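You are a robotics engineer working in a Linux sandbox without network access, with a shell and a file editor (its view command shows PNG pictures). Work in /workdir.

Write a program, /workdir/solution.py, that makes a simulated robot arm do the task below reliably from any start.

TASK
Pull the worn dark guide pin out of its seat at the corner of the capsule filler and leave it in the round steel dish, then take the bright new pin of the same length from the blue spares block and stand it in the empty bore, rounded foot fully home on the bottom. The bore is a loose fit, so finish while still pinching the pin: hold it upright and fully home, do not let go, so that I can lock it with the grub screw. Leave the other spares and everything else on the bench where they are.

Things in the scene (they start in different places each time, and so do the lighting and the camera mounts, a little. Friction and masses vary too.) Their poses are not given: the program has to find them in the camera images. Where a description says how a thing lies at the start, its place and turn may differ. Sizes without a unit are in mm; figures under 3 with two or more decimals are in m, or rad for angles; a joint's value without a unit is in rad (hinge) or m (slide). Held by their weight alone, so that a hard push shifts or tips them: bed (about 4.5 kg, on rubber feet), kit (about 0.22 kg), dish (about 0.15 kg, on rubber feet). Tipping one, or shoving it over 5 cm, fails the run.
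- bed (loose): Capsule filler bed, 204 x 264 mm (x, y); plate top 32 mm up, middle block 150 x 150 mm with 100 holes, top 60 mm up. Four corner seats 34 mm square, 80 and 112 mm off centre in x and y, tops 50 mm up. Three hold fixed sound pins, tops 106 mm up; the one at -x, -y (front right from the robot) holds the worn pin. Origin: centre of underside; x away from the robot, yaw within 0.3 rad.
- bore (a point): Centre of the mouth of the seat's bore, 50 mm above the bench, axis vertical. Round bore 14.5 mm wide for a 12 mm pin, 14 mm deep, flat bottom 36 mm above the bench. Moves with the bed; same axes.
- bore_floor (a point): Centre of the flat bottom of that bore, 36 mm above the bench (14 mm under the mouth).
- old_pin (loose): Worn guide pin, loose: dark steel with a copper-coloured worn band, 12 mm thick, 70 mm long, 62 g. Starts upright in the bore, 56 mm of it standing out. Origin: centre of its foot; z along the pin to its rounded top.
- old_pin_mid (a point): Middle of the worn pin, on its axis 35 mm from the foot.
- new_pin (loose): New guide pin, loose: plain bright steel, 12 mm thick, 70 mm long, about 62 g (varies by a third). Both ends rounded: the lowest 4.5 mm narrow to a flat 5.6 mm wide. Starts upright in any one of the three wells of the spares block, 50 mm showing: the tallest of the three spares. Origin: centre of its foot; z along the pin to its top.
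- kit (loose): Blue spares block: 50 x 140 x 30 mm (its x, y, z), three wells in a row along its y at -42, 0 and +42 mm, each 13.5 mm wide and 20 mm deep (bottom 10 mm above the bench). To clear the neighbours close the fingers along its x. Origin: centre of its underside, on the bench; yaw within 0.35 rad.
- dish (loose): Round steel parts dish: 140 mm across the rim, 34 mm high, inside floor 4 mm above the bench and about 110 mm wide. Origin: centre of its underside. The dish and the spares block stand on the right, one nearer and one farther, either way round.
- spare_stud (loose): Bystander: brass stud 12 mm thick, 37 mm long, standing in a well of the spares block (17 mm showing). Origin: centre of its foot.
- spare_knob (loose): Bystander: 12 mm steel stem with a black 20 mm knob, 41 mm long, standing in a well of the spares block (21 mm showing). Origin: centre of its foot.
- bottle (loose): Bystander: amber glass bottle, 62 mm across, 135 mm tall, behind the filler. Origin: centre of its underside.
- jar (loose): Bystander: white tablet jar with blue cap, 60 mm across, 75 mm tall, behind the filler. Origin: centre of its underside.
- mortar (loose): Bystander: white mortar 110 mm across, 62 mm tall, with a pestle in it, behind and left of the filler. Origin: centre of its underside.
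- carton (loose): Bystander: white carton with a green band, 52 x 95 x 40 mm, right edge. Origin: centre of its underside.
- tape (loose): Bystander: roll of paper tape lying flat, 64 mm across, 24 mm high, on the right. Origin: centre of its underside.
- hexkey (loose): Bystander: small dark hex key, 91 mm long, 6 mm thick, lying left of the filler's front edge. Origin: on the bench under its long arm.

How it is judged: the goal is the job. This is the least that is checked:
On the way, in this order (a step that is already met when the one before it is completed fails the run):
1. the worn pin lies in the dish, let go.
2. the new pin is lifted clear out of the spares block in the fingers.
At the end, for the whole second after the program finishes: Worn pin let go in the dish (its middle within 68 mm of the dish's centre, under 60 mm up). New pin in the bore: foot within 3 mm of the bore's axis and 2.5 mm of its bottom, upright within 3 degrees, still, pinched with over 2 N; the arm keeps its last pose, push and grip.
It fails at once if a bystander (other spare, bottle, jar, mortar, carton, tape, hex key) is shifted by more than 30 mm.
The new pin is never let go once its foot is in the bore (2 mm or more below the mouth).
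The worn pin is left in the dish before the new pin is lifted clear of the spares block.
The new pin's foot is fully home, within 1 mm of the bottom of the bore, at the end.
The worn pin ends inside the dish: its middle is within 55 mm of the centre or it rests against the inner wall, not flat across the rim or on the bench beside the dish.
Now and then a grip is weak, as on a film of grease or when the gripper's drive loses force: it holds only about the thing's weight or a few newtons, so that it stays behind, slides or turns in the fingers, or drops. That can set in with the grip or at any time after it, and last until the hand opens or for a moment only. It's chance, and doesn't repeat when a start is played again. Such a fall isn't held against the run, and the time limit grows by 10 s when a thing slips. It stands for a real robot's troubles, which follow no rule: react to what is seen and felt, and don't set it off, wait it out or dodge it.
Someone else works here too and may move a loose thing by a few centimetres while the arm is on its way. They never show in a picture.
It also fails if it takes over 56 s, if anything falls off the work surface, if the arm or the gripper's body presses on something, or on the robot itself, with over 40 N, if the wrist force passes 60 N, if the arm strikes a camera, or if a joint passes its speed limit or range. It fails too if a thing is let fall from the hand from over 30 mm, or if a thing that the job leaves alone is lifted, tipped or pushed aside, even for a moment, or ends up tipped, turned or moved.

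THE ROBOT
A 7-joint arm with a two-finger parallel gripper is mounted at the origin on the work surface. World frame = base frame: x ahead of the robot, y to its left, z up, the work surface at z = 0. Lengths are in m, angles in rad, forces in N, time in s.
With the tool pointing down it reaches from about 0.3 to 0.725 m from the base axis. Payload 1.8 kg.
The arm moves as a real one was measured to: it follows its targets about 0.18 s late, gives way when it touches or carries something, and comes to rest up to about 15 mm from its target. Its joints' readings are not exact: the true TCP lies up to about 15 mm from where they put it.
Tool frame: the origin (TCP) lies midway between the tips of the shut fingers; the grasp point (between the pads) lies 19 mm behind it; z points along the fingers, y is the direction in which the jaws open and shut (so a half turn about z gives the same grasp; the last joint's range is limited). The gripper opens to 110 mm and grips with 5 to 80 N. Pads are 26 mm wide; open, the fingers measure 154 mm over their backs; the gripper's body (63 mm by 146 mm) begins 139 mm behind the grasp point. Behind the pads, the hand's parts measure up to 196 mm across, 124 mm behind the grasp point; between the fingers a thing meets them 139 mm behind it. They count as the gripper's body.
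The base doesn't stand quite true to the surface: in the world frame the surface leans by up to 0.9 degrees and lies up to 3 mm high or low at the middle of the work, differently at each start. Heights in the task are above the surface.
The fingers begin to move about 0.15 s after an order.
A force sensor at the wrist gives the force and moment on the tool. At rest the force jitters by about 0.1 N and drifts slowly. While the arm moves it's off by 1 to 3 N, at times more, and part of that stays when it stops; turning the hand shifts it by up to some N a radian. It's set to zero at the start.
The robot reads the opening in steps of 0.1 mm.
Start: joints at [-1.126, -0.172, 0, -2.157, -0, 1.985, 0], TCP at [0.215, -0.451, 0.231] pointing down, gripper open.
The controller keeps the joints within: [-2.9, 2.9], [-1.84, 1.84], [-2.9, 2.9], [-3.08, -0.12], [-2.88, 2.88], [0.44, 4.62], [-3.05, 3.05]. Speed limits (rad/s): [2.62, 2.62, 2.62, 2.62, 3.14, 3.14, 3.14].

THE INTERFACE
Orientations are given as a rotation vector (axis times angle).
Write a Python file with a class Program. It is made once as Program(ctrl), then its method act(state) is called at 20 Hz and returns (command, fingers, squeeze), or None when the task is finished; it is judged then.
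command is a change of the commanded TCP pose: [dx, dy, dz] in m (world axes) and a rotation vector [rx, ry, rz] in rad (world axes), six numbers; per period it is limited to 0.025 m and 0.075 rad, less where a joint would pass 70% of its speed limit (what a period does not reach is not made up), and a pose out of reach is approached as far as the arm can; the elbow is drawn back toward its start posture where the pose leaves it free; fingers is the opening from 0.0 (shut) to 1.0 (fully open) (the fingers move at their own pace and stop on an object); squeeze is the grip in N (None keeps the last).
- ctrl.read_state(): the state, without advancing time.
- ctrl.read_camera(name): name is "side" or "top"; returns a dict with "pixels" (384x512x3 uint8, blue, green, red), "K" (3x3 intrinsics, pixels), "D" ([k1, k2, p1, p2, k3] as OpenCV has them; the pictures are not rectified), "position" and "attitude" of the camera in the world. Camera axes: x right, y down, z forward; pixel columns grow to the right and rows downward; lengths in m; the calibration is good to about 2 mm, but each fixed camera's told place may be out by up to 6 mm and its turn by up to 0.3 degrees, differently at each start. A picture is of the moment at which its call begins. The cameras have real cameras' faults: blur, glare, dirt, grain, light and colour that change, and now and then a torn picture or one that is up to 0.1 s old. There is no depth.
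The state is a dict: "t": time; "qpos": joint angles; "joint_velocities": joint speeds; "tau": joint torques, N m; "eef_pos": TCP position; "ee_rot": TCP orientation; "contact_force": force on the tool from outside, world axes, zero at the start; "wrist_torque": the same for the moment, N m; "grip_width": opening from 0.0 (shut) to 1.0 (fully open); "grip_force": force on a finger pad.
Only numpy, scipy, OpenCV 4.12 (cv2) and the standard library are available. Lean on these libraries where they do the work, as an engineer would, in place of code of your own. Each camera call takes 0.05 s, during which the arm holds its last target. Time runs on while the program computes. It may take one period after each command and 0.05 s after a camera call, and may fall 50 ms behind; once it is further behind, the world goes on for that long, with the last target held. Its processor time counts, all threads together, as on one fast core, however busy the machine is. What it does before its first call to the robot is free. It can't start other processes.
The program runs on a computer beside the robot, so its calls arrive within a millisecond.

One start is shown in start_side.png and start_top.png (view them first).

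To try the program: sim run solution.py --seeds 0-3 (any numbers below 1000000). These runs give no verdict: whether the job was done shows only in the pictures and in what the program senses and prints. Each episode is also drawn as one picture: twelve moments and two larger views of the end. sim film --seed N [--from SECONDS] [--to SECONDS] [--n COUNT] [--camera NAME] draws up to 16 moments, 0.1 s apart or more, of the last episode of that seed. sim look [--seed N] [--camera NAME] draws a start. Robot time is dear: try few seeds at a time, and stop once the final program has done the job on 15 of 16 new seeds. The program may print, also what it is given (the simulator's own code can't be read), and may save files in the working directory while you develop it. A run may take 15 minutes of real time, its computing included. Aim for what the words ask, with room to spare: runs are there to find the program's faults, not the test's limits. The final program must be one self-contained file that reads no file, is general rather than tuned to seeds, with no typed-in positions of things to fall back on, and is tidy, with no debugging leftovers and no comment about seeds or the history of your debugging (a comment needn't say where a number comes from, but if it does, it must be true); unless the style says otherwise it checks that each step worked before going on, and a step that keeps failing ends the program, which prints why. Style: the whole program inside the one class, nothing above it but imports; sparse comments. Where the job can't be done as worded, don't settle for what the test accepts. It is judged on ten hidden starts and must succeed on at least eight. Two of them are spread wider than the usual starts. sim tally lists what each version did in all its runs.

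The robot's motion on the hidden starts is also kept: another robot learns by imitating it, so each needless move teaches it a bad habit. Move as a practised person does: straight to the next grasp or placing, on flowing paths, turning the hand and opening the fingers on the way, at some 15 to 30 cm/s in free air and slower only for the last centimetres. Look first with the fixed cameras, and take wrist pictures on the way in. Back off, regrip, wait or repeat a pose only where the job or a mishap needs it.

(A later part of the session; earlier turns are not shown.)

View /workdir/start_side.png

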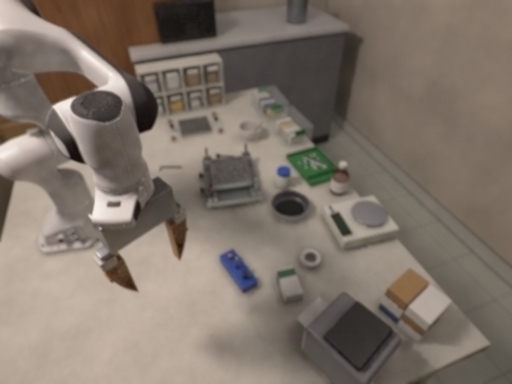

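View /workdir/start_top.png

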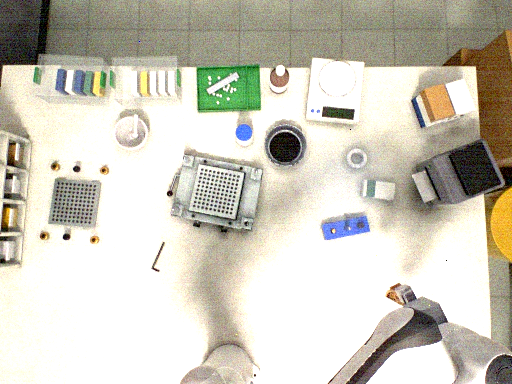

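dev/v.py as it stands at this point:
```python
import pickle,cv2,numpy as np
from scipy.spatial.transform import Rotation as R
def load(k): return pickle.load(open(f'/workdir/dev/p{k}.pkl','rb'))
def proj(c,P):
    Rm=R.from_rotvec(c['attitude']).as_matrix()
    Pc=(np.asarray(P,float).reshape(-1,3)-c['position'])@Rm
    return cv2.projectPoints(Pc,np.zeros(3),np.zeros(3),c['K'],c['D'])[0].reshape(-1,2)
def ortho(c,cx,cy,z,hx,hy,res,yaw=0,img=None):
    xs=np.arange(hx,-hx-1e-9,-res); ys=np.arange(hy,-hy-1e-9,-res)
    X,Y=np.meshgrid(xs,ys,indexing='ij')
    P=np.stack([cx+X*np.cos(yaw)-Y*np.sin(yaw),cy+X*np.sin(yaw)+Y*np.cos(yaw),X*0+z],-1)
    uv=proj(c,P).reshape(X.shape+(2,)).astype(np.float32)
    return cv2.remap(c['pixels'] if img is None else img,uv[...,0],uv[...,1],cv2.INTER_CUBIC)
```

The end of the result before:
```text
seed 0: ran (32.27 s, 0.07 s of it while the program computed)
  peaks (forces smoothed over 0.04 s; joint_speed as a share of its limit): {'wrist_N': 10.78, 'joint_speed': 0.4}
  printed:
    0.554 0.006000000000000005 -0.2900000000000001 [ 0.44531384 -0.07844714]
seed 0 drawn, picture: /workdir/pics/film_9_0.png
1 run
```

```bash
cd /workdir/dev; cat >> v.py <<'E'
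def plot(series,name,W=1600,H=200):
    out=[]
    for title,t,Y in series:
        Y=np.asarray(Y,float).reshape(len(t),-1); im=np.full((H,W,3),255,np.uint8)
        lo,hi=np.nanmin(Y),np.nanmax(Y)+1e-9
        fx=lambda t_:60+(t_-t[0])/(t[-1]-t[0])*(W-70); fy=lambda y:H-15-(y-lo)/(hi-lo)*(H-30)
        for k in range(int(np.ceil(t[0])),int(t[-1])+1):
            cv2.line(im,(int(fx(k)),0),(int(fx(k)),H),(225,)*3); cv2.putText(im,str(k),(int(fx(k)),H-2),0,.4,(0,0,0))
        st=10**np.floor(np.log10((hi-lo)/3)); st*=[1,2,5,10][int(np.searchsorted([2,4,8],(hi-lo)/3/st))]
        for y in np.arange(np.ceil(lo/st)*st,hi,st):
            cv2.line(im,(60,int(fy(y))),(W,int(fy(y))),(225,)*3); cv2.putText(im,'%.4g'%(round(y/st)*st),(2,int(fy(y))+4),0,.4,(0,0,0))
        for j in range(Y.shape[1]):
            cv2.polylines(im,[np.c_[fx(np.array(t)),fy(Y[:,j])].astype(np.int32)],False,[(0,0,255),(0,160,0),(255,0,0),(0,0,0),(200,0,200),(0,180,180),(128,128,128)][j%7],1,cv2.LINE_AA)
        cv2.putText(im,title,(70,14),0,.5,(0,0,0)); out.append(im)
    cv2.imwrite(name,np.vstack(out))
E
python3 -c "
from v import *
log,im=pickle.load(open('e1_0.pkl','rb'))
g=lambda k:np.array([l[0][k] for l in log]); t=g('t'); P=np.array([l[1] for l in log])
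er=np.array([(R.from_rotvec(l[0]['ee_rot'])*R.from_rotvec(l[2]).inv()).as_rotvec() for l in log])
plot([('err mm',t,np.clip((g('eef_pos')-P)*1e3,-15,15)),('rot err deg',t,np.clip(np.degrees(er),-3,3)),('F',t,g('contact_force')),('M',t,g('wrist_torque')),('w',t,g('grip_width')*110),('gf',t,g('grip_force'))],'T.png')
S=[]
for n,tag,st,c in im:
    if n!='side':continue
    u=proj(c,st['eef_pos'])[0]; x,y=int(u[0])-50,int(u[1])-60
    o=cv2.resize(c['pixels'][y:y+100,x:x+100],None,fx=4,fy=4,interpolation=cv2.INTER_CUBIC)
    for sg in(-1,1):
        q=(proj(c,st['eef_pos']+R.from_rotvec(st['ee_rot']).apply([0,sg*st['grip_width']*.055,0]))[0]-[x,y]+.5)*4
        cv2.circle(o,tuple(q.astype(int)),2,(0,0,255),-1)
    cv2.putText(o,tag,(5,15),0,.6,(0,255,0));S.append(o)
while len(S)%4:S.append(S[0]*0)
cv2.imwrite('S.png',np.vstack([np.hstack(S[i:i+4]) for i in range(0,len(S),4)]))
S=[c['pixels'] for n,tag,st,c in im if n=='top']
cv2.imwrite('U.png',np.vstack([np.hstack([S[i] for i in j]) for j in ((0,1,2),(5,7,9))]))
"
```

View /workdir/dev/T.png

View /workdir/dev/S.png

View /workdir/dev/U.png

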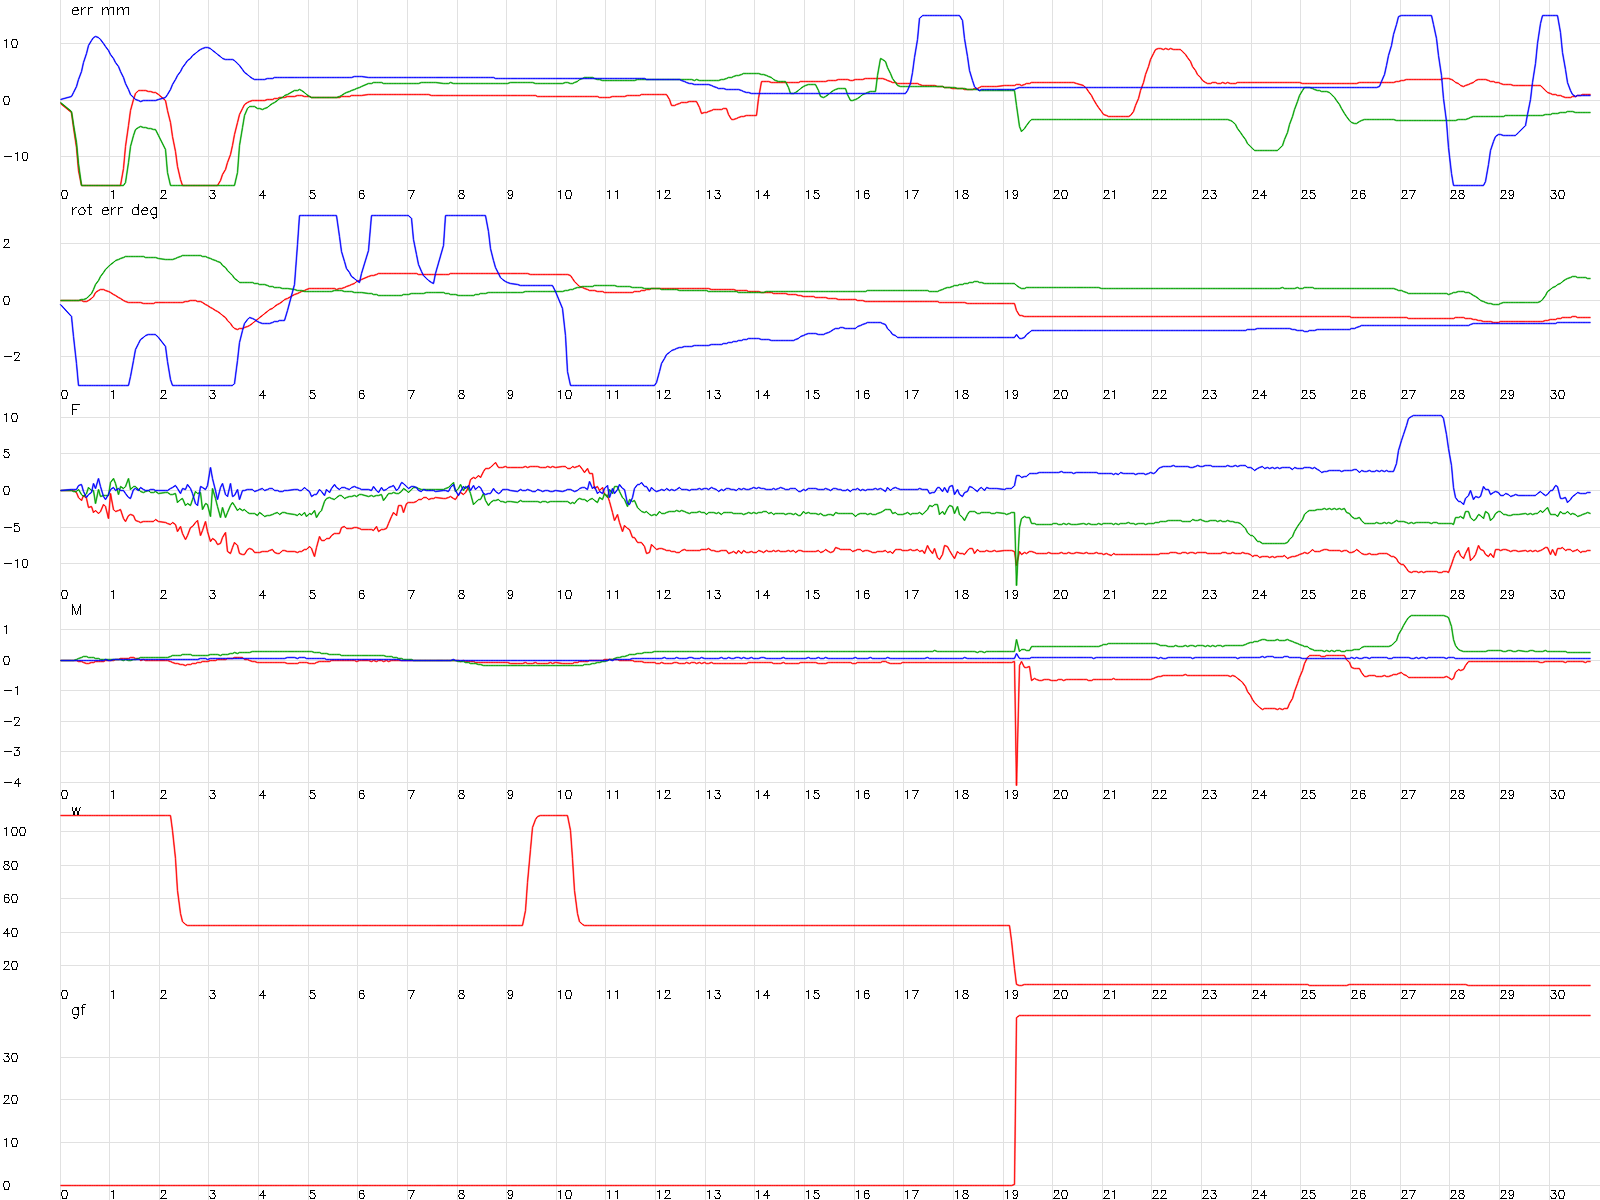

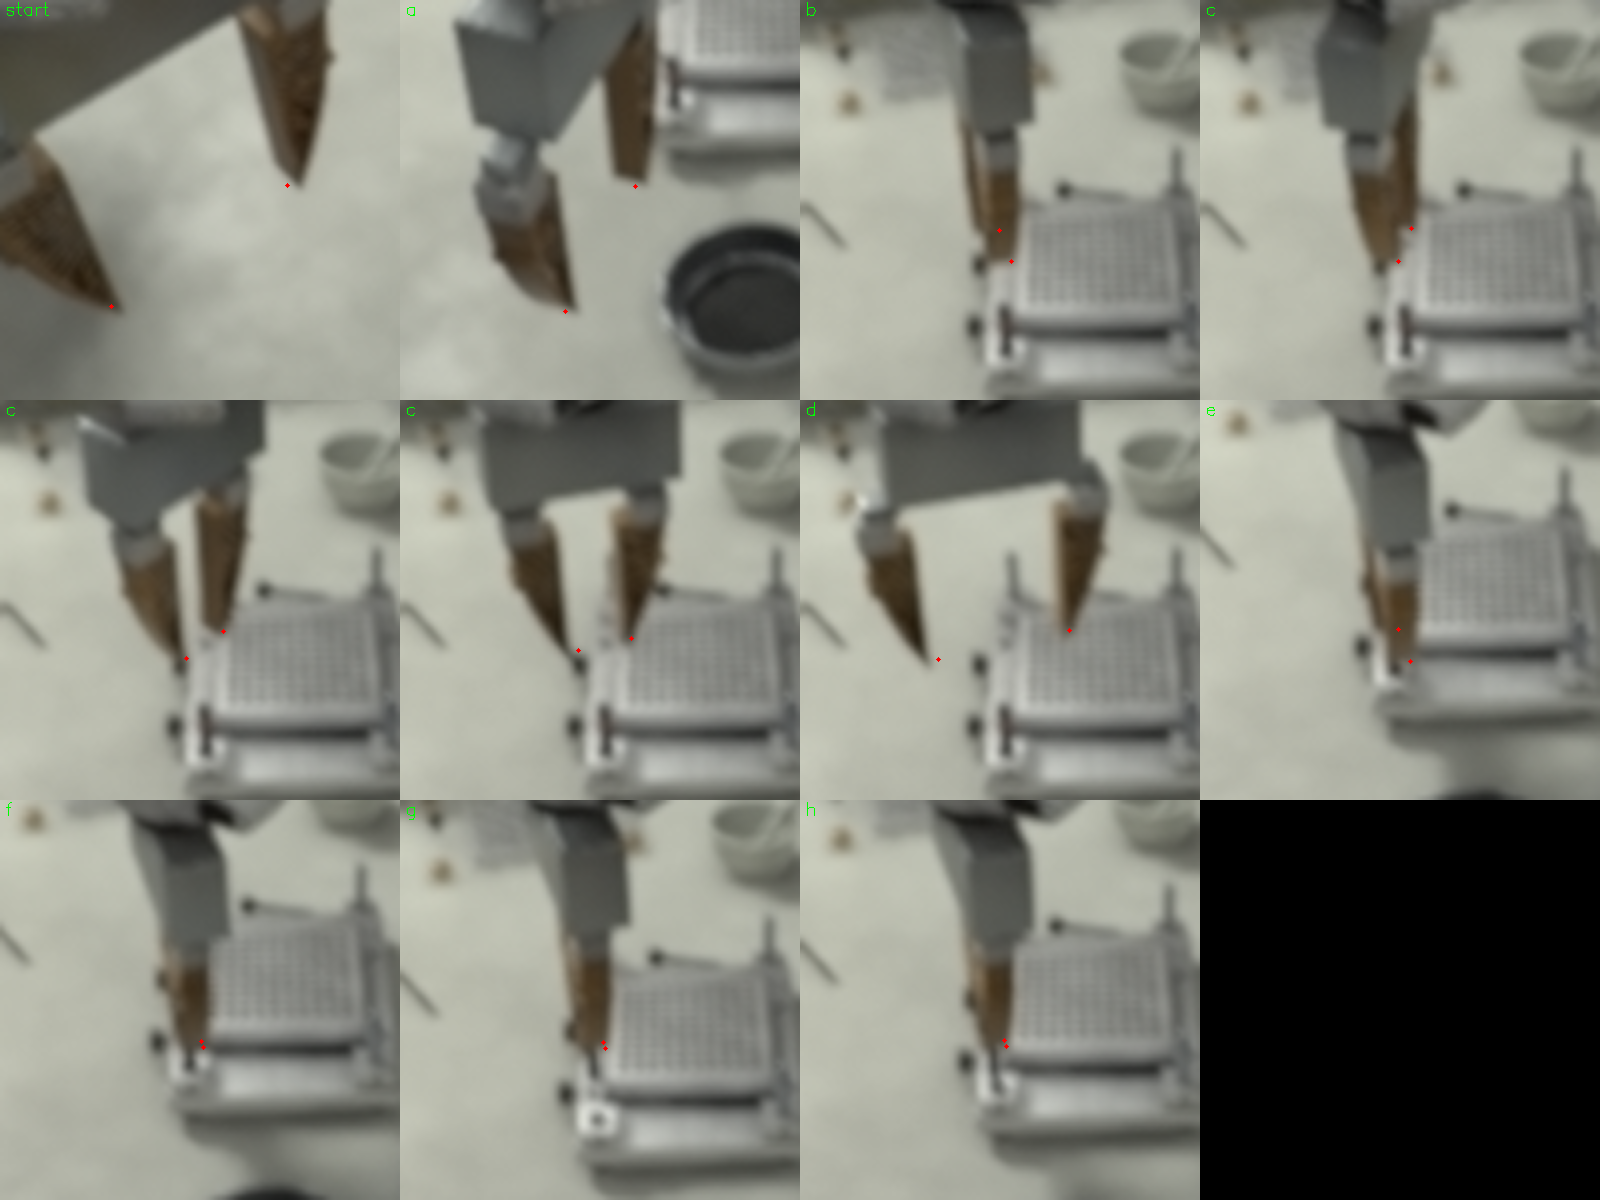

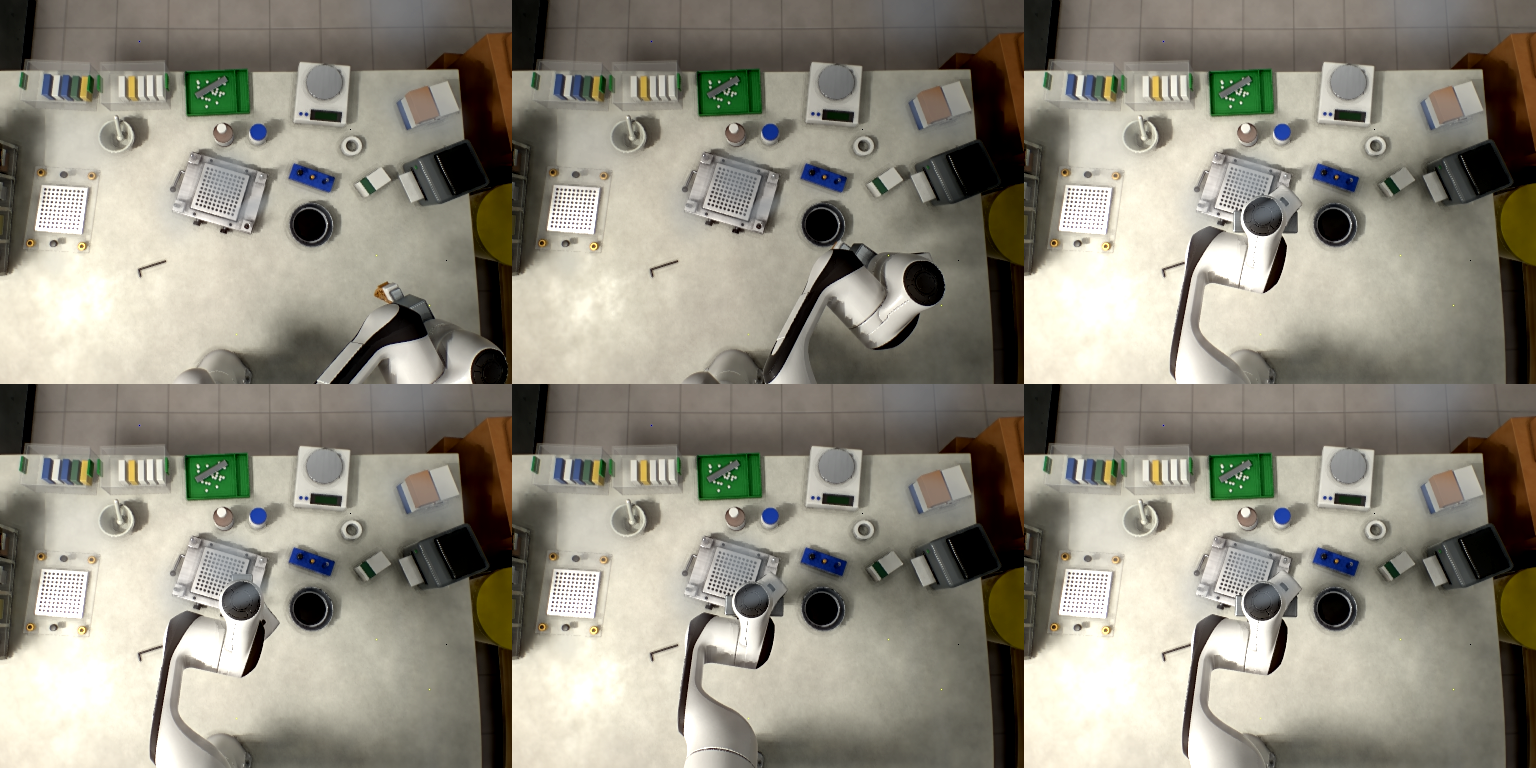

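View /workdir/pics/film_9_0.png

```bash
cd /workdir/dev; python3 -c "
from v import *
np.set_printoptions(precision=3,suppress=True,linewidth=200)
log,im=pickle.load(open('e1_0.pkl','rb'))
for l in log:
    s=l[0]
    if 12<s['t']<14.6 or 18.9<s['t']<19.8 or 26.3<s['t']<28.6 or 2<s['t']<4.4: print(round(s['t'],2),l[1]*1e3,s['eef_pos']*1e3,s['contact_force'],s['wrist_torque'],round(s['grip_width']*110,1),round(s['grip_force'],1))
"; sim film --seed 0 --from 8.8 --to 10.2 --n 2 --camera side; sim look --seed 0 --camera wrist
```

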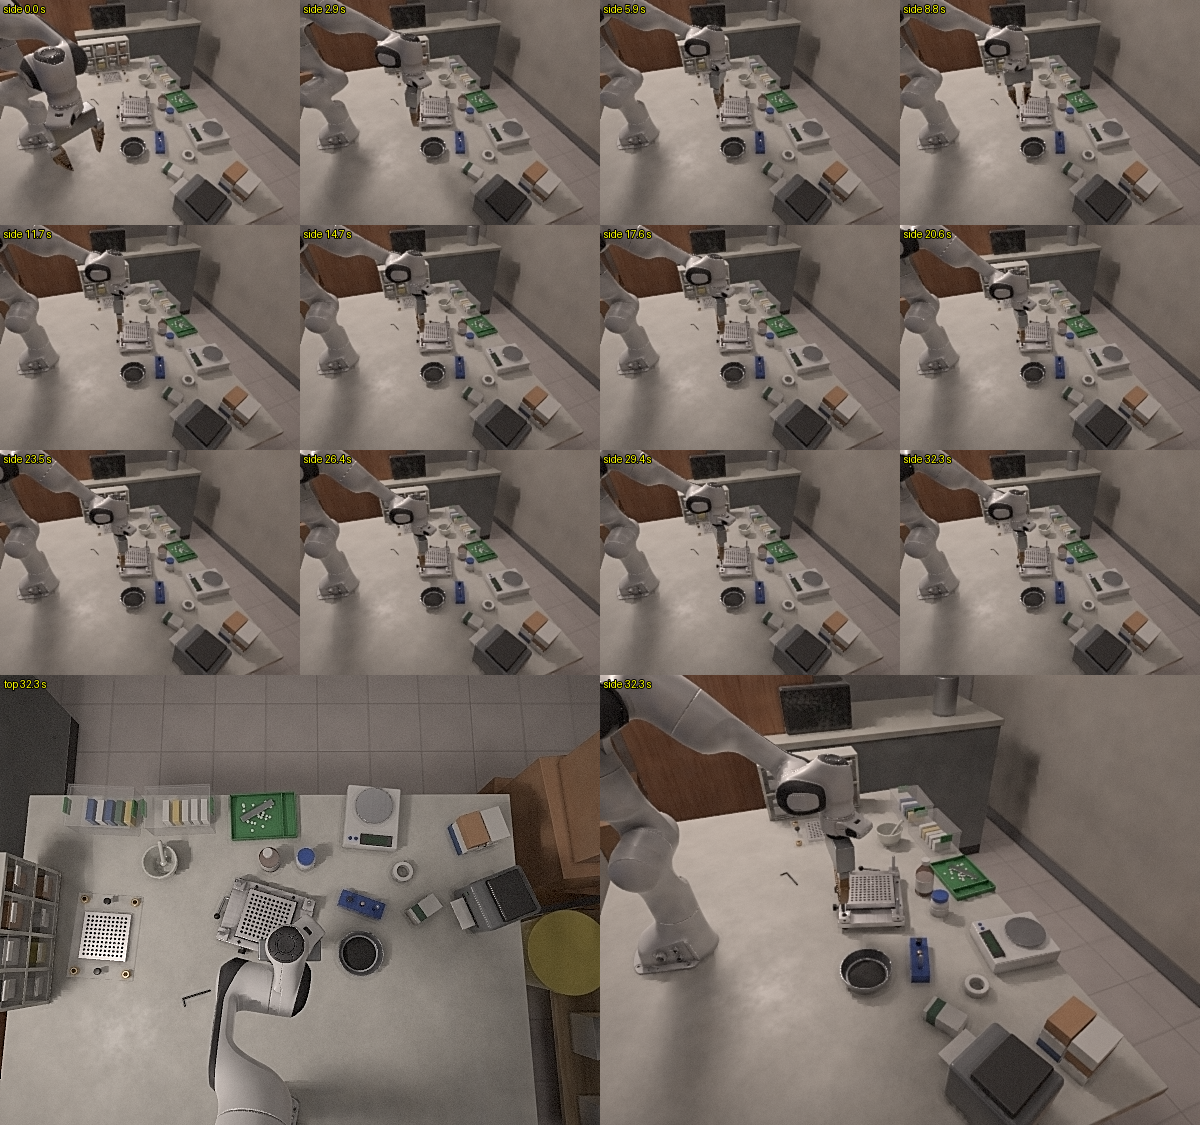

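```text
2.12 [ 331.469 -346.54   199.49 ] [ 331.38  -355.243  199.923] [-4.316 -0.223 -0.035] [0.01  0.101 0.021] 110.0 0.0
2.17 [ 333.229 -342.397  198.88 ] [ 331.444 -355.185  199.931] [-4.459 -0.291 -0.021] [-0.004  0.1    0.024] 110.0 0.0
2.23 [ 335.603 -336.805  198.056] [ 331.628 -354.955  199.901] [-4.713 -0.6    0.232] [-0.037  0.126  0.019] 110.0 0.0
2.27 [ 338.542 -329.885  197.037] [ 332.057 -354.247  199.752] [-4.312 -0.6    0.464] [-0.078  0.149  0.025] 101.0 0.0
2.33 [ 341.993 -321.759  195.84 ] [ 332.9   -352.712  199.421] [-4.646 -0.471  0.683] [-0.106  0.155  0.028] 84.1 0.0
2.38 [ 345.905 -312.546  194.483] [ 334.254 -350.08   198.869] [-5.549 -1.668  0.285] [-0.117  0.159  0.03 ] 64.7 0.0
2.42 [ 350.227 -302.368  192.984] [ 336.187 -346.181  198.099] [-4.894 -1.265 -0.475] [-0.139  0.167  0.027] 51.2 0.0
2.48 [ 354.908 -291.345  191.36 ] [ 338.826 -340.841  197.13 ] [-5.84  -1.079  0.28 ] [-0.152  0.188  0.03 ] 46.5 0.0
2.52 [ 359.896 -279.597  189.63 ] [ 342.253 -333.963  195.987] [-6.741 -2.074  0.153] [-0.154  0.187  0.036] 44.8 0.0
2.58 [ 365.141 -267.247  187.81 ] [ 346.46  -325.573  194.709] [-6.196 -1.835  0.754] [-0.15   0.184  0.035] 44.3 0.0
2.62 [ 370.59  -254.413  185.92 ] [ 351.344 -315.786  193.323] [-5.052 -2.106  0.314] [-0.136  0.179  0.041] 44.1 0.0
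2.67 [ 376.194 -241.218  183.976] [ 356.751 -304.773  191.845] [-4.934 -1.236 -0.437] [-0.118  0.166  0.04 ] 44.0 0.0
2.73 [ 381.9   -227.781  181.997] [ 362.518 -292.731  190.28 ] [-4.353 -0.197 -1.79 ] [-0.103  0.162  0.04 ] 44.0 0.0
2.77 [ 387.657 -214.224  180.   ] [ 368.495 -279.881  188.637] [-4.124 -0.463 -2.028] [-0.08   0.166  0.036] 44.0 0.0
2.83 [ 393.414 -200.666  178.003] [ 374.556 -266.431  186.921] [-6.213 -0.253  0.504] [-0.071  0.153  0.046] 44.0 0.0
2.88 [ 399.12  -187.229  176.024] [ 380.608 -252.563  185.131] [-5.509 -2.535  0.364] [-0.047  0.161  0.048] 44.0 0.0
2.92 [ 404.723 -174.034  174.08 ] [ 386.59  -238.451  183.278] [-4.218 -1.811  0.116] [-0.041  0.168  0.049] 44.0 0.0
2.98 [ 410.173 -161.2    172.19 ] [ 392.456 -224.248  181.37 ] [-5.596 -1.953  0.626] [-0.025  0.173  0.042] 44.0 0.0
3.02 [ 415.418 -148.85   170.37 ] [ 398.182 -210.09   179.421] [-6.946 -3.518  3.088] [-0.018  0.176  0.048] 44.0 0.0
3.08 [ 420.406 -137.103  168.64 ] [ 403.749 -196.105  177.453] [-6.614  0.319  1.684] [-0.01   0.182  0.052] 44.0 0.0
3.12 [ 425.087 -126.08   167.016] [ 409.133 -182.413  175.48 ] [-6.804 -1.146 -0.07 ] [-0.003  0.183  0.049] 44.0 0.0
3.17 [ 429.409 -115.901  165.517] [ 414.321 -169.126  173.537] [-7.337 -2.179 -1.175] [0.014 0.19  0.053] 44.0 0.0
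3.23 [ 433.321 -106.689  164.16 ] [ 419.153 -156.369  171.775] [-7.238 -3.693  0.397] [0.012 0.175 0.059] 44.0 0.0
3.27 [436.772 -98.562 162.963] [ 423.539 -144.252  170.303] [-6.488 -2.295  0.915] [0.029 0.193 0.059] 44.0 0.0
3.33 [439.71  -91.643 161.944] [ 427.502 -132.889  169.148] [-5.689 -3.743 -0.603] [0.037 0.193 0.06 ] 44.0 0.0
3.38 [442.085 -86.051 161.12 ] [ 431.044 -122.406  168.291] [-8.329 -2.998 -0.789] [0.055 0.206 0.064] 44.0 0.0
3.42 [443.845 -81.907 160.51 ] [ 434.167 -112.905  167.698] [-8.579 -2.05   0.939] [0.064 0.224 0.061] 44.0 0.0
3.48 [444.938 -79.332 160.13 ] [ 436.909 -104.508  167.288] [-7.821 -1.708 -0.784] [0.075 0.24  0.068] 44.0 0.0
3.52 [445.314 -78.447 160.   ] [439.304 -97.263 166.938] [-7.092 -2.118 -0.743] [0.078 0.246 0.064] 44.0 0.0
3.58 [445.314 -78.447 160.   ] [441.308 -91.23  166.522] [-7.496 -2.687  0.088] [0.091 0.235 0.065] 44.0 0.0
3.62 [445.314 -78.447 160.   ] [442.84  -86.526 166.017] [-8.576 -2.502 -1.214] [0.095 0.247 0.065] 44.0 0.0
3.67 [445.314 -78.447 160.   ] [443.889 -83.218 165.461] [-8.743 -2.725  0.05 ] [0.085 0.258 0.068] 44.0 0.0
3.73 [445.314 -78.447 160.   ] [444.537 -81.155 164.911] [-8.749 -2.666  0.019] [0.04  0.264 0.069] 44.0 0.0
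3.77 [445.314 -78.447 160.   ] [444.907 -80.033 164.439] [-8.1   -3.017  0.147] [0.016 0.274 0.073] 44.0 0.0
3.83 [445.314 -78.447 160.   ] [445.09  -79.558 164.081] [-7.945 -3.102  0.078] [-0.018  0.272  0.073] 44.0 0.0
3.88 [445.314 -78.447 160.   ] [445.168 -79.507 163.839] [-8.097 -3.083  0.119] [-0.035  0.279  0.072] 44.0 0.0
3.92 [445.314 -78.447 160.   ] [445.186 -79.674 163.691] [-8.449 -3.146 -0.152] [-0.047  0.29   0.071] 44.0 0.0
3.98 [445.314 -78.447 160.   ] [445.19  -79.884 163.624] [-8.442 -3.366  0.037] [-0.066  0.292  0.066] 44.0 0.0
4.03 [445.314 -78.447 160.   ] [445.198 -80.023 163.61 ] [-8.522 -3.071  0.116] [-0.066  0.286  0.073] 44.0 0.0
4.08 [445.314 -78.447 160.   ] [445.226 -80.047 163.636] [-8.321 -3.295  0.24 ] [-0.067  0.296  0.067] 44.0 0.0
4.12 [445.314 -78.447 160.   ] [445.261 -79.942 163.675] [-8.344 -3.534  0.012] [-0.077  0.289  0.073] 44.0 0.0
4.17 [445.314 -78.447 160.   ] [445.323 -79.733 163.734] [-8.36  -3.411  0.147] [-0.074  0.289  0.075] 44.0 0.0
4.22 [445.314 -78.447 160.   ] [445.397 -79.459 163.798] [-8.186 -3.481  0.2  ] [-0.072  0.283  0.065] 44.0 0.0
4.28 [445.314 -78.447 160.   ] [445.474 -79.14  163.854] [-8.104 -3.308  0.282] [-0.068  0.291  0.068] 44.0 0.0
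4.33 [445.314 -78.447 160.   ] [445.551 -78.814 163.909] [-8.433 -3.209 -0.017] [-0.072  0.284  0.071] 44.0 0.0
4.38 [445.314 -78.447 160.   ] [445.629 -78.493 163.956] [-8.57  -2.982 -0.036] [-0.083  0.297  0.074] 44.0 0.0
12.03 [445.314 -78.447 160.   ] [446.294 -74.78  163.697] [-8.075 -3.377 -0.123] [-0.104  0.284  0.07 ] 44.0 0.0
12.07 [445.314 -78.447 160.   ] [446.301 -74.777 163.699] [-7.993 -2.863 -0.046] [-0.094  0.288  0.074] 44.0 0.0
12.12 [445.314 -78.447 160.   ] [446.305 -74.78  163.698] [-7.918 -3.165  0.175] [-0.078  0.283  0.066] 44.0 0.0
12.18 [445.314 -78.447 160.   ] [446.307 -74.782 163.698] [-8.074 -3.125 -0.058] [-0.096  0.289  0.08 ] 44.0 0.0
12.22 [445.314 -78.447 160.   ] [446.311 -74.783 163.702] [-8.248 -3.03   0.236] [-0.096  0.287  0.074] 44.0 0.0
12.28 [446.314 -78.447 160.   ] [446.314 -74.783 163.702] [-8.252 -2.901  0.013] [-0.091  0.29   0.074] 44.0 0.0
12.32 [447.314 -78.447 160.   ] [446.316 -74.783 163.704] [-8.302 -2.889  0.141] [-0.088  0.288  0.073] 44.0 0.0
12.38 [447.314 -78.447 160.   ] [446.336 -74.784 163.701] [-8.37  -2.923 -0.009] [-0.086  0.297  0.07 ] 44.0 0.0
12.43 [447.314 -78.447 160.   ] [446.447 -74.808 163.671] [-8.438 -2.785  0.086] [-0.085  0.295  0.078] 44.0 0.0
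12.47 [447.314 -78.447 160.   ] [446.63  -74.839 163.576] [-8.482 -2.836  0.361] [-0.093  0.286  0.069] 44.0 0.0
12.53 [447.314 -78.447 160.   ] [446.792 -74.866 163.431] [-8.237 -2.754  0.151] [-0.089  0.283  0.076] 44.0 0.0
12.57 [447.314 -78.447 160.   ] [446.897 -74.891 163.262] [-8.115 -2.83   0.174] [-0.088  0.284  0.07 ] 44.0 0.0
12.62 [447.314 -78.447 160.   ] [446.946 -74.9   163.093] [-8.198 -2.985  0.196] [-0.084  0.285  0.071] 44.0 0.0
12.68 [447.314 -78.447 160.   ] [446.978 -74.912 162.957] [-8.237 -3.1    0.052] [-0.096  0.295  0.081] 44.0 0.0
12.72 [447.314 -78.447 160.   ] [446.992 -74.916 162.859] [-8.19  -2.989  0.187] [-0.083  0.286  0.08 ] 44.0 0.0
12.78 [447.314 -78.447 160.   ] [446.998 -74.919 162.8  ] [-8.236 -2.959  0.067] [-0.087  0.281  0.076] 44.0 0.0
12.82 [447.314 -78.447 160.   ] [447.001 -74.916 162.776] [-8.134 -2.964  0.119] [-0.088  0.293  0.073] 44.0 0.0
12.88 [448.314 -78.447 160.   ] [447.001 -74.919 162.771] [-8.206 -2.891  0.22 ] [-0.086  0.287  0.076] 44.0 0.0
12.93 [449.314 -78.447 160.   ] [447.008 -74.923 162.775] [-8.123 -3.03   0.12 ] [-0.096  0.281  0.08 ] 44.0 0.0
12.97 [449.314 -78.447 160.   ] [447.026 -74.921 162.771] [-8.087 -3.041  0.22 ] [-0.084  0.291  0.072] 44.0 0.0
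13.03 [449.314 -78.447 160.   ] [447.132 -74.941 162.745] [-8.108 -3.308  0.204] [-0.091  0.304  0.071] 44.0 0.0
13.07 [449.314 -78.447 160.   ] [447.319 -74.974 162.667] [-7.929 -2.967  0.183] [-0.089  0.285  0.073] 44.0 0.0
13.12 [449.314 -78.447 160.   ] [447.476 -75.007 162.531] [-8.207 -3.051  0.438] [-0.087  0.289  0.07 ] 44.0 0.0
13.18 [449.314 -78.447 160.   ] [447.58  -75.018 162.372] [-8.184 -3.017  0.299] [-0.09   0.282  0.076] 44.0 0.0
13.22 [449.314 -78.447 160.   ] [447.637 -75.005 162.215] [-8.273 -3.209  0.195] [-0.093  0.289  0.071] 44.0 0.0
13.28 [449.314 -78.447 160.   ] [447.677 -74.955 162.087] [-8.306 -3.042 -0.16 ] [-0.102  0.288  0.07 ] 44.0 0.0
13.32 [449.314 -78.447 160.   ] [447.706 -74.874 161.996] [-8.173 -3.314  0.083] [-0.092  0.294  0.079] 44.0 0.0
13.38 [449.314 -78.447 160.   ] [447.73  -74.774 161.942] [-8.248 -3.019  0.057] [-0.096  0.293  0.07 ] 44.0 0.0
13.43 [449.314 -78.447 160.   ] [447.751 -74.657 161.918] [-8.267 -2.958  0.267] [-0.092  0.291  0.076] 44.0 0.0
13.47 [450.314 -78.447 160.   ] [447.771 -74.541 161.919] [-8.551 -3.055  0.259] [-0.094  0.303  0.084] 44.0 0.0
13.53 [451.314 -78.447 160.   ] [447.798 -74.422 161.922] [-8.442 -2.998  0.167] [-0.091  0.299  0.075] 44.0 0.0
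13.57 [451.314 -78.447 160.   ] [447.839 -74.307 161.925] [-8.395 -3.143  0.072] [-0.089  0.305  0.074] 44.0 0.0
13.62 [451.314 -78.447 160.   ] [447.966 -74.198 161.9  ] [-8.568 -3.154  0.059] [-0.091  0.303  0.079] 44.0 0.0
13.68 [451.314 -78.447 160.   ] [448.174 -74.086 161.821] [-8.216 -3.087  0.303] [-0.092  0.293  0.077] 44.0 0.0
13.72 [451.314 -78.447 160.   ] [448.357 -73.961 161.689] [-8.585 -3.134  0.103] [-0.098  0.288  0.071] 44.0 0.0
13.78 [451.314 -78.447 160.   ] [448.478 -73.845 161.529] [-8.249 -3.219  0.257] [-0.093  0.298  0.078] 44.0 0.0
13.82 [451.314 -78.447 160.   ] [448.549 -73.758 161.378] [-8.43  -3.178  0.069] [-0.089  0.285  0.068] 44.0 0.0
13.88 [451.314 -78.447 160.   ] [448.589 -73.715 161.255] [-8.416 -3.025  0.165] [-0.083  0.297  0.074] 44.0 0.0
13.93 [451.314 -78.447 160.   ] [448.601 -73.705 161.162] [-8.319 -3.214  0.267] [-0.086  0.297  0.078] 44.0 0.0
13.97 [451.314 -78.447 160.   ] [448.604 -73.731 161.109] [-8.541 -3.051  0.432] [-0.082  0.302  0.076] 44.0 0.0
14.03 [451.314 -78.447 160.   ] [448.598 -73.772 161.085] [-8.423 -3.094  0.208] [-0.077  0.301  0.073] 44.0 0.0
14.07 [448.314 -78.447 160.   ] [448.589 -73.822 161.086] [-8.269 -2.969  0.35 ] [-0.084  0.295  0.073] 44.0 0.0
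14.12 [445.314 -78.447 160.   ] [448.585 -73.878 161.091] [-8.364 -2.994  0.25 ] [-0.086  0.301  0.077] 44.0 0.0
14.18 [445.314 -78.447 160.   ] [448.581 -73.944 161.096] [-8.408 -2.848  0.25 ] [-0.082  0.296  0.08 ] 44.0 0.0
14.22 [445.314 -78.447 160.   ] [448.557 -74.07  161.094] [-8.238 -2.823  0.155] [-0.079  0.292  0.069] 44.0 0.0
14.28 [445.314 -78.447 160.   ] [448.523 -74.286 161.099] [-8.305 -3.158  0.171] [-0.082  0.3    0.077] 44.0 0.0
14.32 [445.314 -78.447 160.   ] [448.481 -74.539 161.099] [-8.28  -2.954  0.145] [-0.086  0.303  0.073] 44.0 0.0
14.38 [445.314 -78.447 160.   ] [448.441 -74.782 161.101] [-8.265 -3.325  0.311] [-0.094  0.297  0.068] 44.0 0.0
14.43 [445.314 -78.447 160.   ] [448.411 -74.973 161.105] [-8.338 -3.168  0.07 ] [-0.098  0.297  0.075] 44.0 0.0
14.47 [445.314 -78.447 160.   ] [448.389 -75.109 161.104] [-8.244 -3.18   0.222] [-0.099  0.293  0.076] 44.0 0.0
14.53 [445.314 -78.447 160.   ] [448.376 -75.188 161.108] [-8.283 -3.126  0.344] [-0.094  0.296  0.072] 44.0 0.0
14.57 [445.314 -78.447 160.   ] [448.369 -75.227 161.109] [-8.28  -3.2    0.251] [-0.087  0.3    0.077] 44.0 0.0
19.02 [445.314 -78.447  75.   ] [447.787 -76.766  76.83 ] [-8.22  -3.162  0.178] [-0.073  0.287  0.072] 44.0 0.0
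19.07 [445.314 -78.447  75.   ] [447.787 -76.77   76.829] [-8.227 -3.222  0.22 ] [-0.073  0.283  0.07 ] 44.0 0.0
19.12 [445.314 -78.447  75.   ] [447.791 -76.776  76.834] [-8.22  -3.209  0.3  ] [-0.069  0.285  0.069] 44.0 0.0
19.18 [445.314 -78.447  75.   ] [447.786 -76.773  76.83 ] [-8.24  -3.019  0.256] [-0.07   0.283  0.071] 34.9 0.0
19.23 [445.314 -78.447  75.   ] [447.803 -76.831  76.837] [-8.359 -3.     0.698] [-0.052  0.276  0.062] 18.1 0.0
19.27 [445.314 -78.447  75.   ] [448.046 -79.385  77.008] [-10.245 -12.913   2.062] [-4.098  0.695  0.213] 8.9 39.3
19.32 [445.314 -78.447  75.   ] [447.991 -83.175  77.165] [-8.289 -4.998  2.089] [-0.183  0.304  0.076] 8.5 39.9
19.38 [445.314 -78.447  75.   ] [447.943 -83.938  77.188] [-8.806 -3.782  1.837] [-0.038  0.353  0.066] 8.5 39.9
19.43 [445.314 -78.447  75.   ] [448.021 -83.544  77.189] [-8.433 -3.571  1.848] [-0.233  0.352  0.071] 8.6 39.9
19.48 [445.314 -78.447  75.   ] [448.141 -82.897  77.19 ] [-8.597 -3.666  1.945] [-0.225  0.336  0.068] 8.6 39.9
19.52 [445.314 -78.447  75.   ] [448.258 -82.272  77.193] [-8.271 -3.71   2.252] [-0.219  0.337  0.074] 8.6 39.9
19.57 [445.314 -78.447  75.   ] [448.339 -81.846  77.194] [-8.38  -4.479  2.373] [-0.67   0.45   0.091] 8.6 39.9
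19.62 [445.314 -78.447  75.   ] [448.345 -81.815  77.197] [-8.515 -4.558  2.357] [-0.606  0.462  0.081] 8.6 39.9
19.68 [445.314 -78.447  75.   ] [448.34  -81.818  77.192] [-8.581 -4.618  2.306] [-0.639  0.465  0.09 ] 8.6 39.9
19.73 [445.314 -78.447  75.   ] [448.339 -81.822  77.193] [-8.578 -4.585  2.436] [-0.662  0.467  0.087] 8.6 39.9
19.77 [445.314 -78.447  75.   ] [448.343 -81.82   77.195] [-8.596 -4.604  2.425] [-0.658  0.46   0.083] 8.6 39.9
26.32 [445.314 -78.447  75.   ] [448.39  -81.963  77.174] [-8.723 -4.458  2.647] [-0.529  0.452  0.079] 8.6 39.9
26.38 [445.314 -78.447  75.   ] [448.389 -81.964  77.173] [-8.585 -4.475  2.673] [-0.501  0.45   0.075] 8.6 39.9
26.43 [445.314 -78.447  75.   ] [448.392 -81.963  77.177] [-8.685 -4.51   2.576] [-0.505  0.455  0.083] 8.6 39.9
26.48 [445.314 -78.447  75.   ] [448.39  -81.961  77.174] [-8.724 -4.507  2.643] [-0.514  0.448  0.081] 8.6 39.9
26.52 [445.314 -78.447  75.   ] [448.39  -81.961  77.175] [-8.699 -4.366  2.679] [-0.528  0.451  0.087] 8.6 39.9
26.57 [445.314 -78.447  74.705] [448.389 -81.961  77.174] [-8.621 -4.482  2.631] [-0.523  0.456  0.085] 8.6 39.9
26.62 [445.314 -78.447  73.889] [448.389 -81.961  77.173] [-8.59  -4.578  2.692] [-0.52   0.445  0.077] 8.6 39.9
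26.68 [445.314 -78.447  72.656] [448.394 -81.961  77.175] [-8.662 -4.434  2.633] [-0.509  0.453  0.082] 8.6 39.9
26.73 [445.314 -78.447  71.111] [448.392 -81.962  77.175] [-8.637 -4.455  2.718] [-0.519  0.452  0.084] 8.6 39.9
26.77 [445.314 -78.447  69.358] [448.396 -81.96   77.175] [-8.756 -4.421  2.563] [-0.519  0.455  0.069] 8.6 39.9
26.82 [445.314 -78.447  67.5  ] [448.433 -81.97   77.186] [-8.958 -4.482  2.545] [-0.495  0.495  0.074] 8.6 39.9
26.88 [445.314 -78.447  65.642] [448.467 -81.973  77.188] [-8.976 -4.367  2.583] [-0.467  0.556  0.077] 8.6 39.9
26.93 [445.314 -78.447  63.889] [448.507 -81.978  77.14 ] [-9.29  -4.151  3.721] [-0.453  0.647  0.078] 8.6 39.9
26.98 [445.314 -78.447  62.344] [448.612 -81.988  77.061] [-9.831 -4.267  5.456] [-0.427  0.85   0.078] 8.6 39.9
27.02 [445.314 -78.447  61.111] [448.709 -81.997  76.989] [-10.081  -4.295   6.787] [-0.405  1.027  0.081] 8.6 39.9
27.07 [445.314 -78.447  60.295] [448.789 -82.011  76.92 ] [-10.119  -4.295   7.678] [-0.459  1.136  0.078] 8.6 39.9
27.12 [445.314 -78.447  60.   ] [448.889 -82.022  76.846] [-10.632  -4.371   8.847] [-0.514  1.297  0.085] 8.6 39.9
27.18 [445.314 -78.447  60.   ] [448.965 -82.031  76.802] [-11.003  -4.521   9.836] [-0.561  1.406  0.081] 8.6 40.0
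27.23 [445.314 -78.447  60.   ] [449.    -82.037  76.777] [-11.181  -4.422  10.15 ] [-0.553  1.472  0.069] 8.6 40.0
27.27 [445.314 -78.447  60.   ] [449.011 -82.041  76.776] [-11.097  -4.446  10.238] [-0.557  1.49   0.076] 8.6 40.0
27.32 [445.314 -78.447  60.   ] [449.012 -82.04   76.776] [-11.023  -4.372  10.308] [-0.55   1.49   0.086] 8.6 40.0
27.38 [445.314 -78.447  60.   ] [449.008 -82.039  76.772] [-11.168  -4.429  10.225] [-0.554  1.488  0.075] 8.6 40.0
27.43 [445.314 -78.447  60.   ] [449.01  -82.039  76.773] [-11.1    -4.38   10.186] [-0.561  1.485  0.079] 8.6 40.0
27.48 [445.314 -78.447  60.   ] [449.009 -82.038  76.773] [-11.214  -4.366  10.193] [-0.552  1.482  0.077] 8.6 40.0
27.52 [445.314 -78.447  60.   ] [449.014 -82.04   76.777] [-11.1    -4.42   10.187] [-0.555  1.482  0.076] 8.6 40.0
27.57 [445.314 -78.447  60.405] [449.013 -82.038  76.775] [-11.109  -4.411  10.192] [-0.553  1.489  0.077] 8.6 40.0
27.62 [445.314 -78.447  61.574] [449.013 -82.038  76.776] [-11.07   -4.491  10.273] [-0.554  1.488  0.079] 8.6 40.0
27.68 [445.314 -78.447  63.437] [449.012 -82.041  76.774] [-11.132  -4.368  10.176] [-0.56   1.486  0.08 ] 8.6 40.0
27.73 [445.314 -78.447  65.926] [449.013 -82.04   76.777] [-11.137  -4.426  10.181] [-0.556  1.483  0.078] 8.6 40.0
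27.77 [445.314 -78.447  68.97 ] [449.016 -82.041  76.778] [-11.163  -4.459  10.178] [-0.55   1.484  0.08 ] 8.6 40.0
27.82 [445.314 -78.447  72.5  ] [449.01  -82.041  76.773] [-11.178  -4.458  10.231] [-0.552  1.482  0.079] 8.6 40.0
27.88 [445.314 -78.447  76.447] [449.025 -82.041  76.794] [-11.1    -4.534   9.882] [-0.554  1.472  0.079] 8.6 40.0
27.93 [445.314 -78.447  80.741] [449.081 -82.051  76.9  ] [-11.098  -4.581   7.656] [-0.547  1.447  0.071] 8.6 40.0
27.98 [445.314 -78.447  85.312] [449.132 -82.063  77.007] [-11.147  -4.512   5.676] [-0.572  1.419  0.085] 8.6 39.9
28.02 [445.314 -78.447  90.093] [449.003 -82.066  77.14 ] [-10.141  -4.526   3.371] [-0.616  1.112  0.081] 8.6 39.9
28.07 [445.314 -78.447  95.012] [448.755 -82.05   77.32 ] [-9.253 -4.652  0.465] [-0.605  0.693  0.079] 8.6 39.9
28.12 [445.314 -78.447 100.   ] [448.482 -82.011  77.576] [-8.569 -3.757 -0.952] [-0.411  0.475  0.073] 8.6 39.9
28.18 [445.314 -78.447 104.988] [448.175 -81.956  78.267] [-8.224 -3.681 -1.529] [-0.3    0.349  0.076] 8.6 39.9
28.23 [445.314 -78.447 109.907] [447.883 -81.867  79.826] [-8.842 -3.591 -1.446] [-0.336  0.315  0.075] 8.6 40.0
28.27 [445.314 -78.447 114.688] [447.771 -81.834  82.491] [-9.243 -3.802 -1.879] [-0.304  0.278  0.076] 8.6 40.0
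28.32 [445.314 -78.447 119.259] [447.846 -81.82   86.242] [-8.599 -2.933 -1.083] [-0.178  0.294  0.07 ] 8.6 40.0
28.38 [445.314 -78.447 123.553] [447.997 -81.727  90.865] [-7.749 -2.88  -0.751] [-0.043  0.29   0.066] 8.5 40.0
28.43 [445.314 -78.447 127.5  ] [448.221 -81.569  96.087] [-9.604 -3.719  0.022] [-0.047  0.292  0.07 ] 8.5 40.0
28.48 [445.314 -78.447 131.03 ] [448.473 -81.434 101.611] [-9.132 -4.069 -1.167] [-0.046  0.288  0.071] 8.5 40.0
28.52 [445.314 -78.447 134.074] [448.703 -81.34  107.156] [-8.811 -3.914 -0.868] [-0.039  0.295  0.067] 8.5 40.0
28.57 [445.314 -78.447 136.563] [448.858 -81.298 112.484] [-7.468 -3.255 -1.009] [-0.04   0.288  0.071] 8.5 40.0
picture: /workdir/dev/pics/part_0_0.png
refused: cameras: side, top
```

```bash
cd /workdir/dev; python3 -c "
from v import *
S=[];C=[]
for k in range(8):
    st,o=load(k); c=o[1][1]
    im=np.mean([o[i][1]['pixels'] for i in (1,3,5,7)],0).astype(np.float32)
    u=proj(c,st['eef_pos'])[0]; x,y=int(u[0])-70,int(u[1])-90
    a=im[y:y+130,x:x+130]; a=a/np.percentile(a,85,axis=(0,1))
    S.append(cv2.resize(np.clip(a*220,0,255).astype(np.uint8),None,fx=3,fy=3,interpolation=cv2.INTER_CUBIC))
    d=(a[...,2]-a[...,0]); C.append(cv2.resize(np.clip(np.dstack([d]*3)*600+60,0,255).astype(np.uint8),None,fx=3,fy=3,interpolation=cv2.INTER_CUBIC))
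cv2.imwrite('S.png',np.vstack([np.hstack(A[i:i+4]) for i in (0,4) for A in (S,C)]))
"
```

View /workdir/dev/S.png

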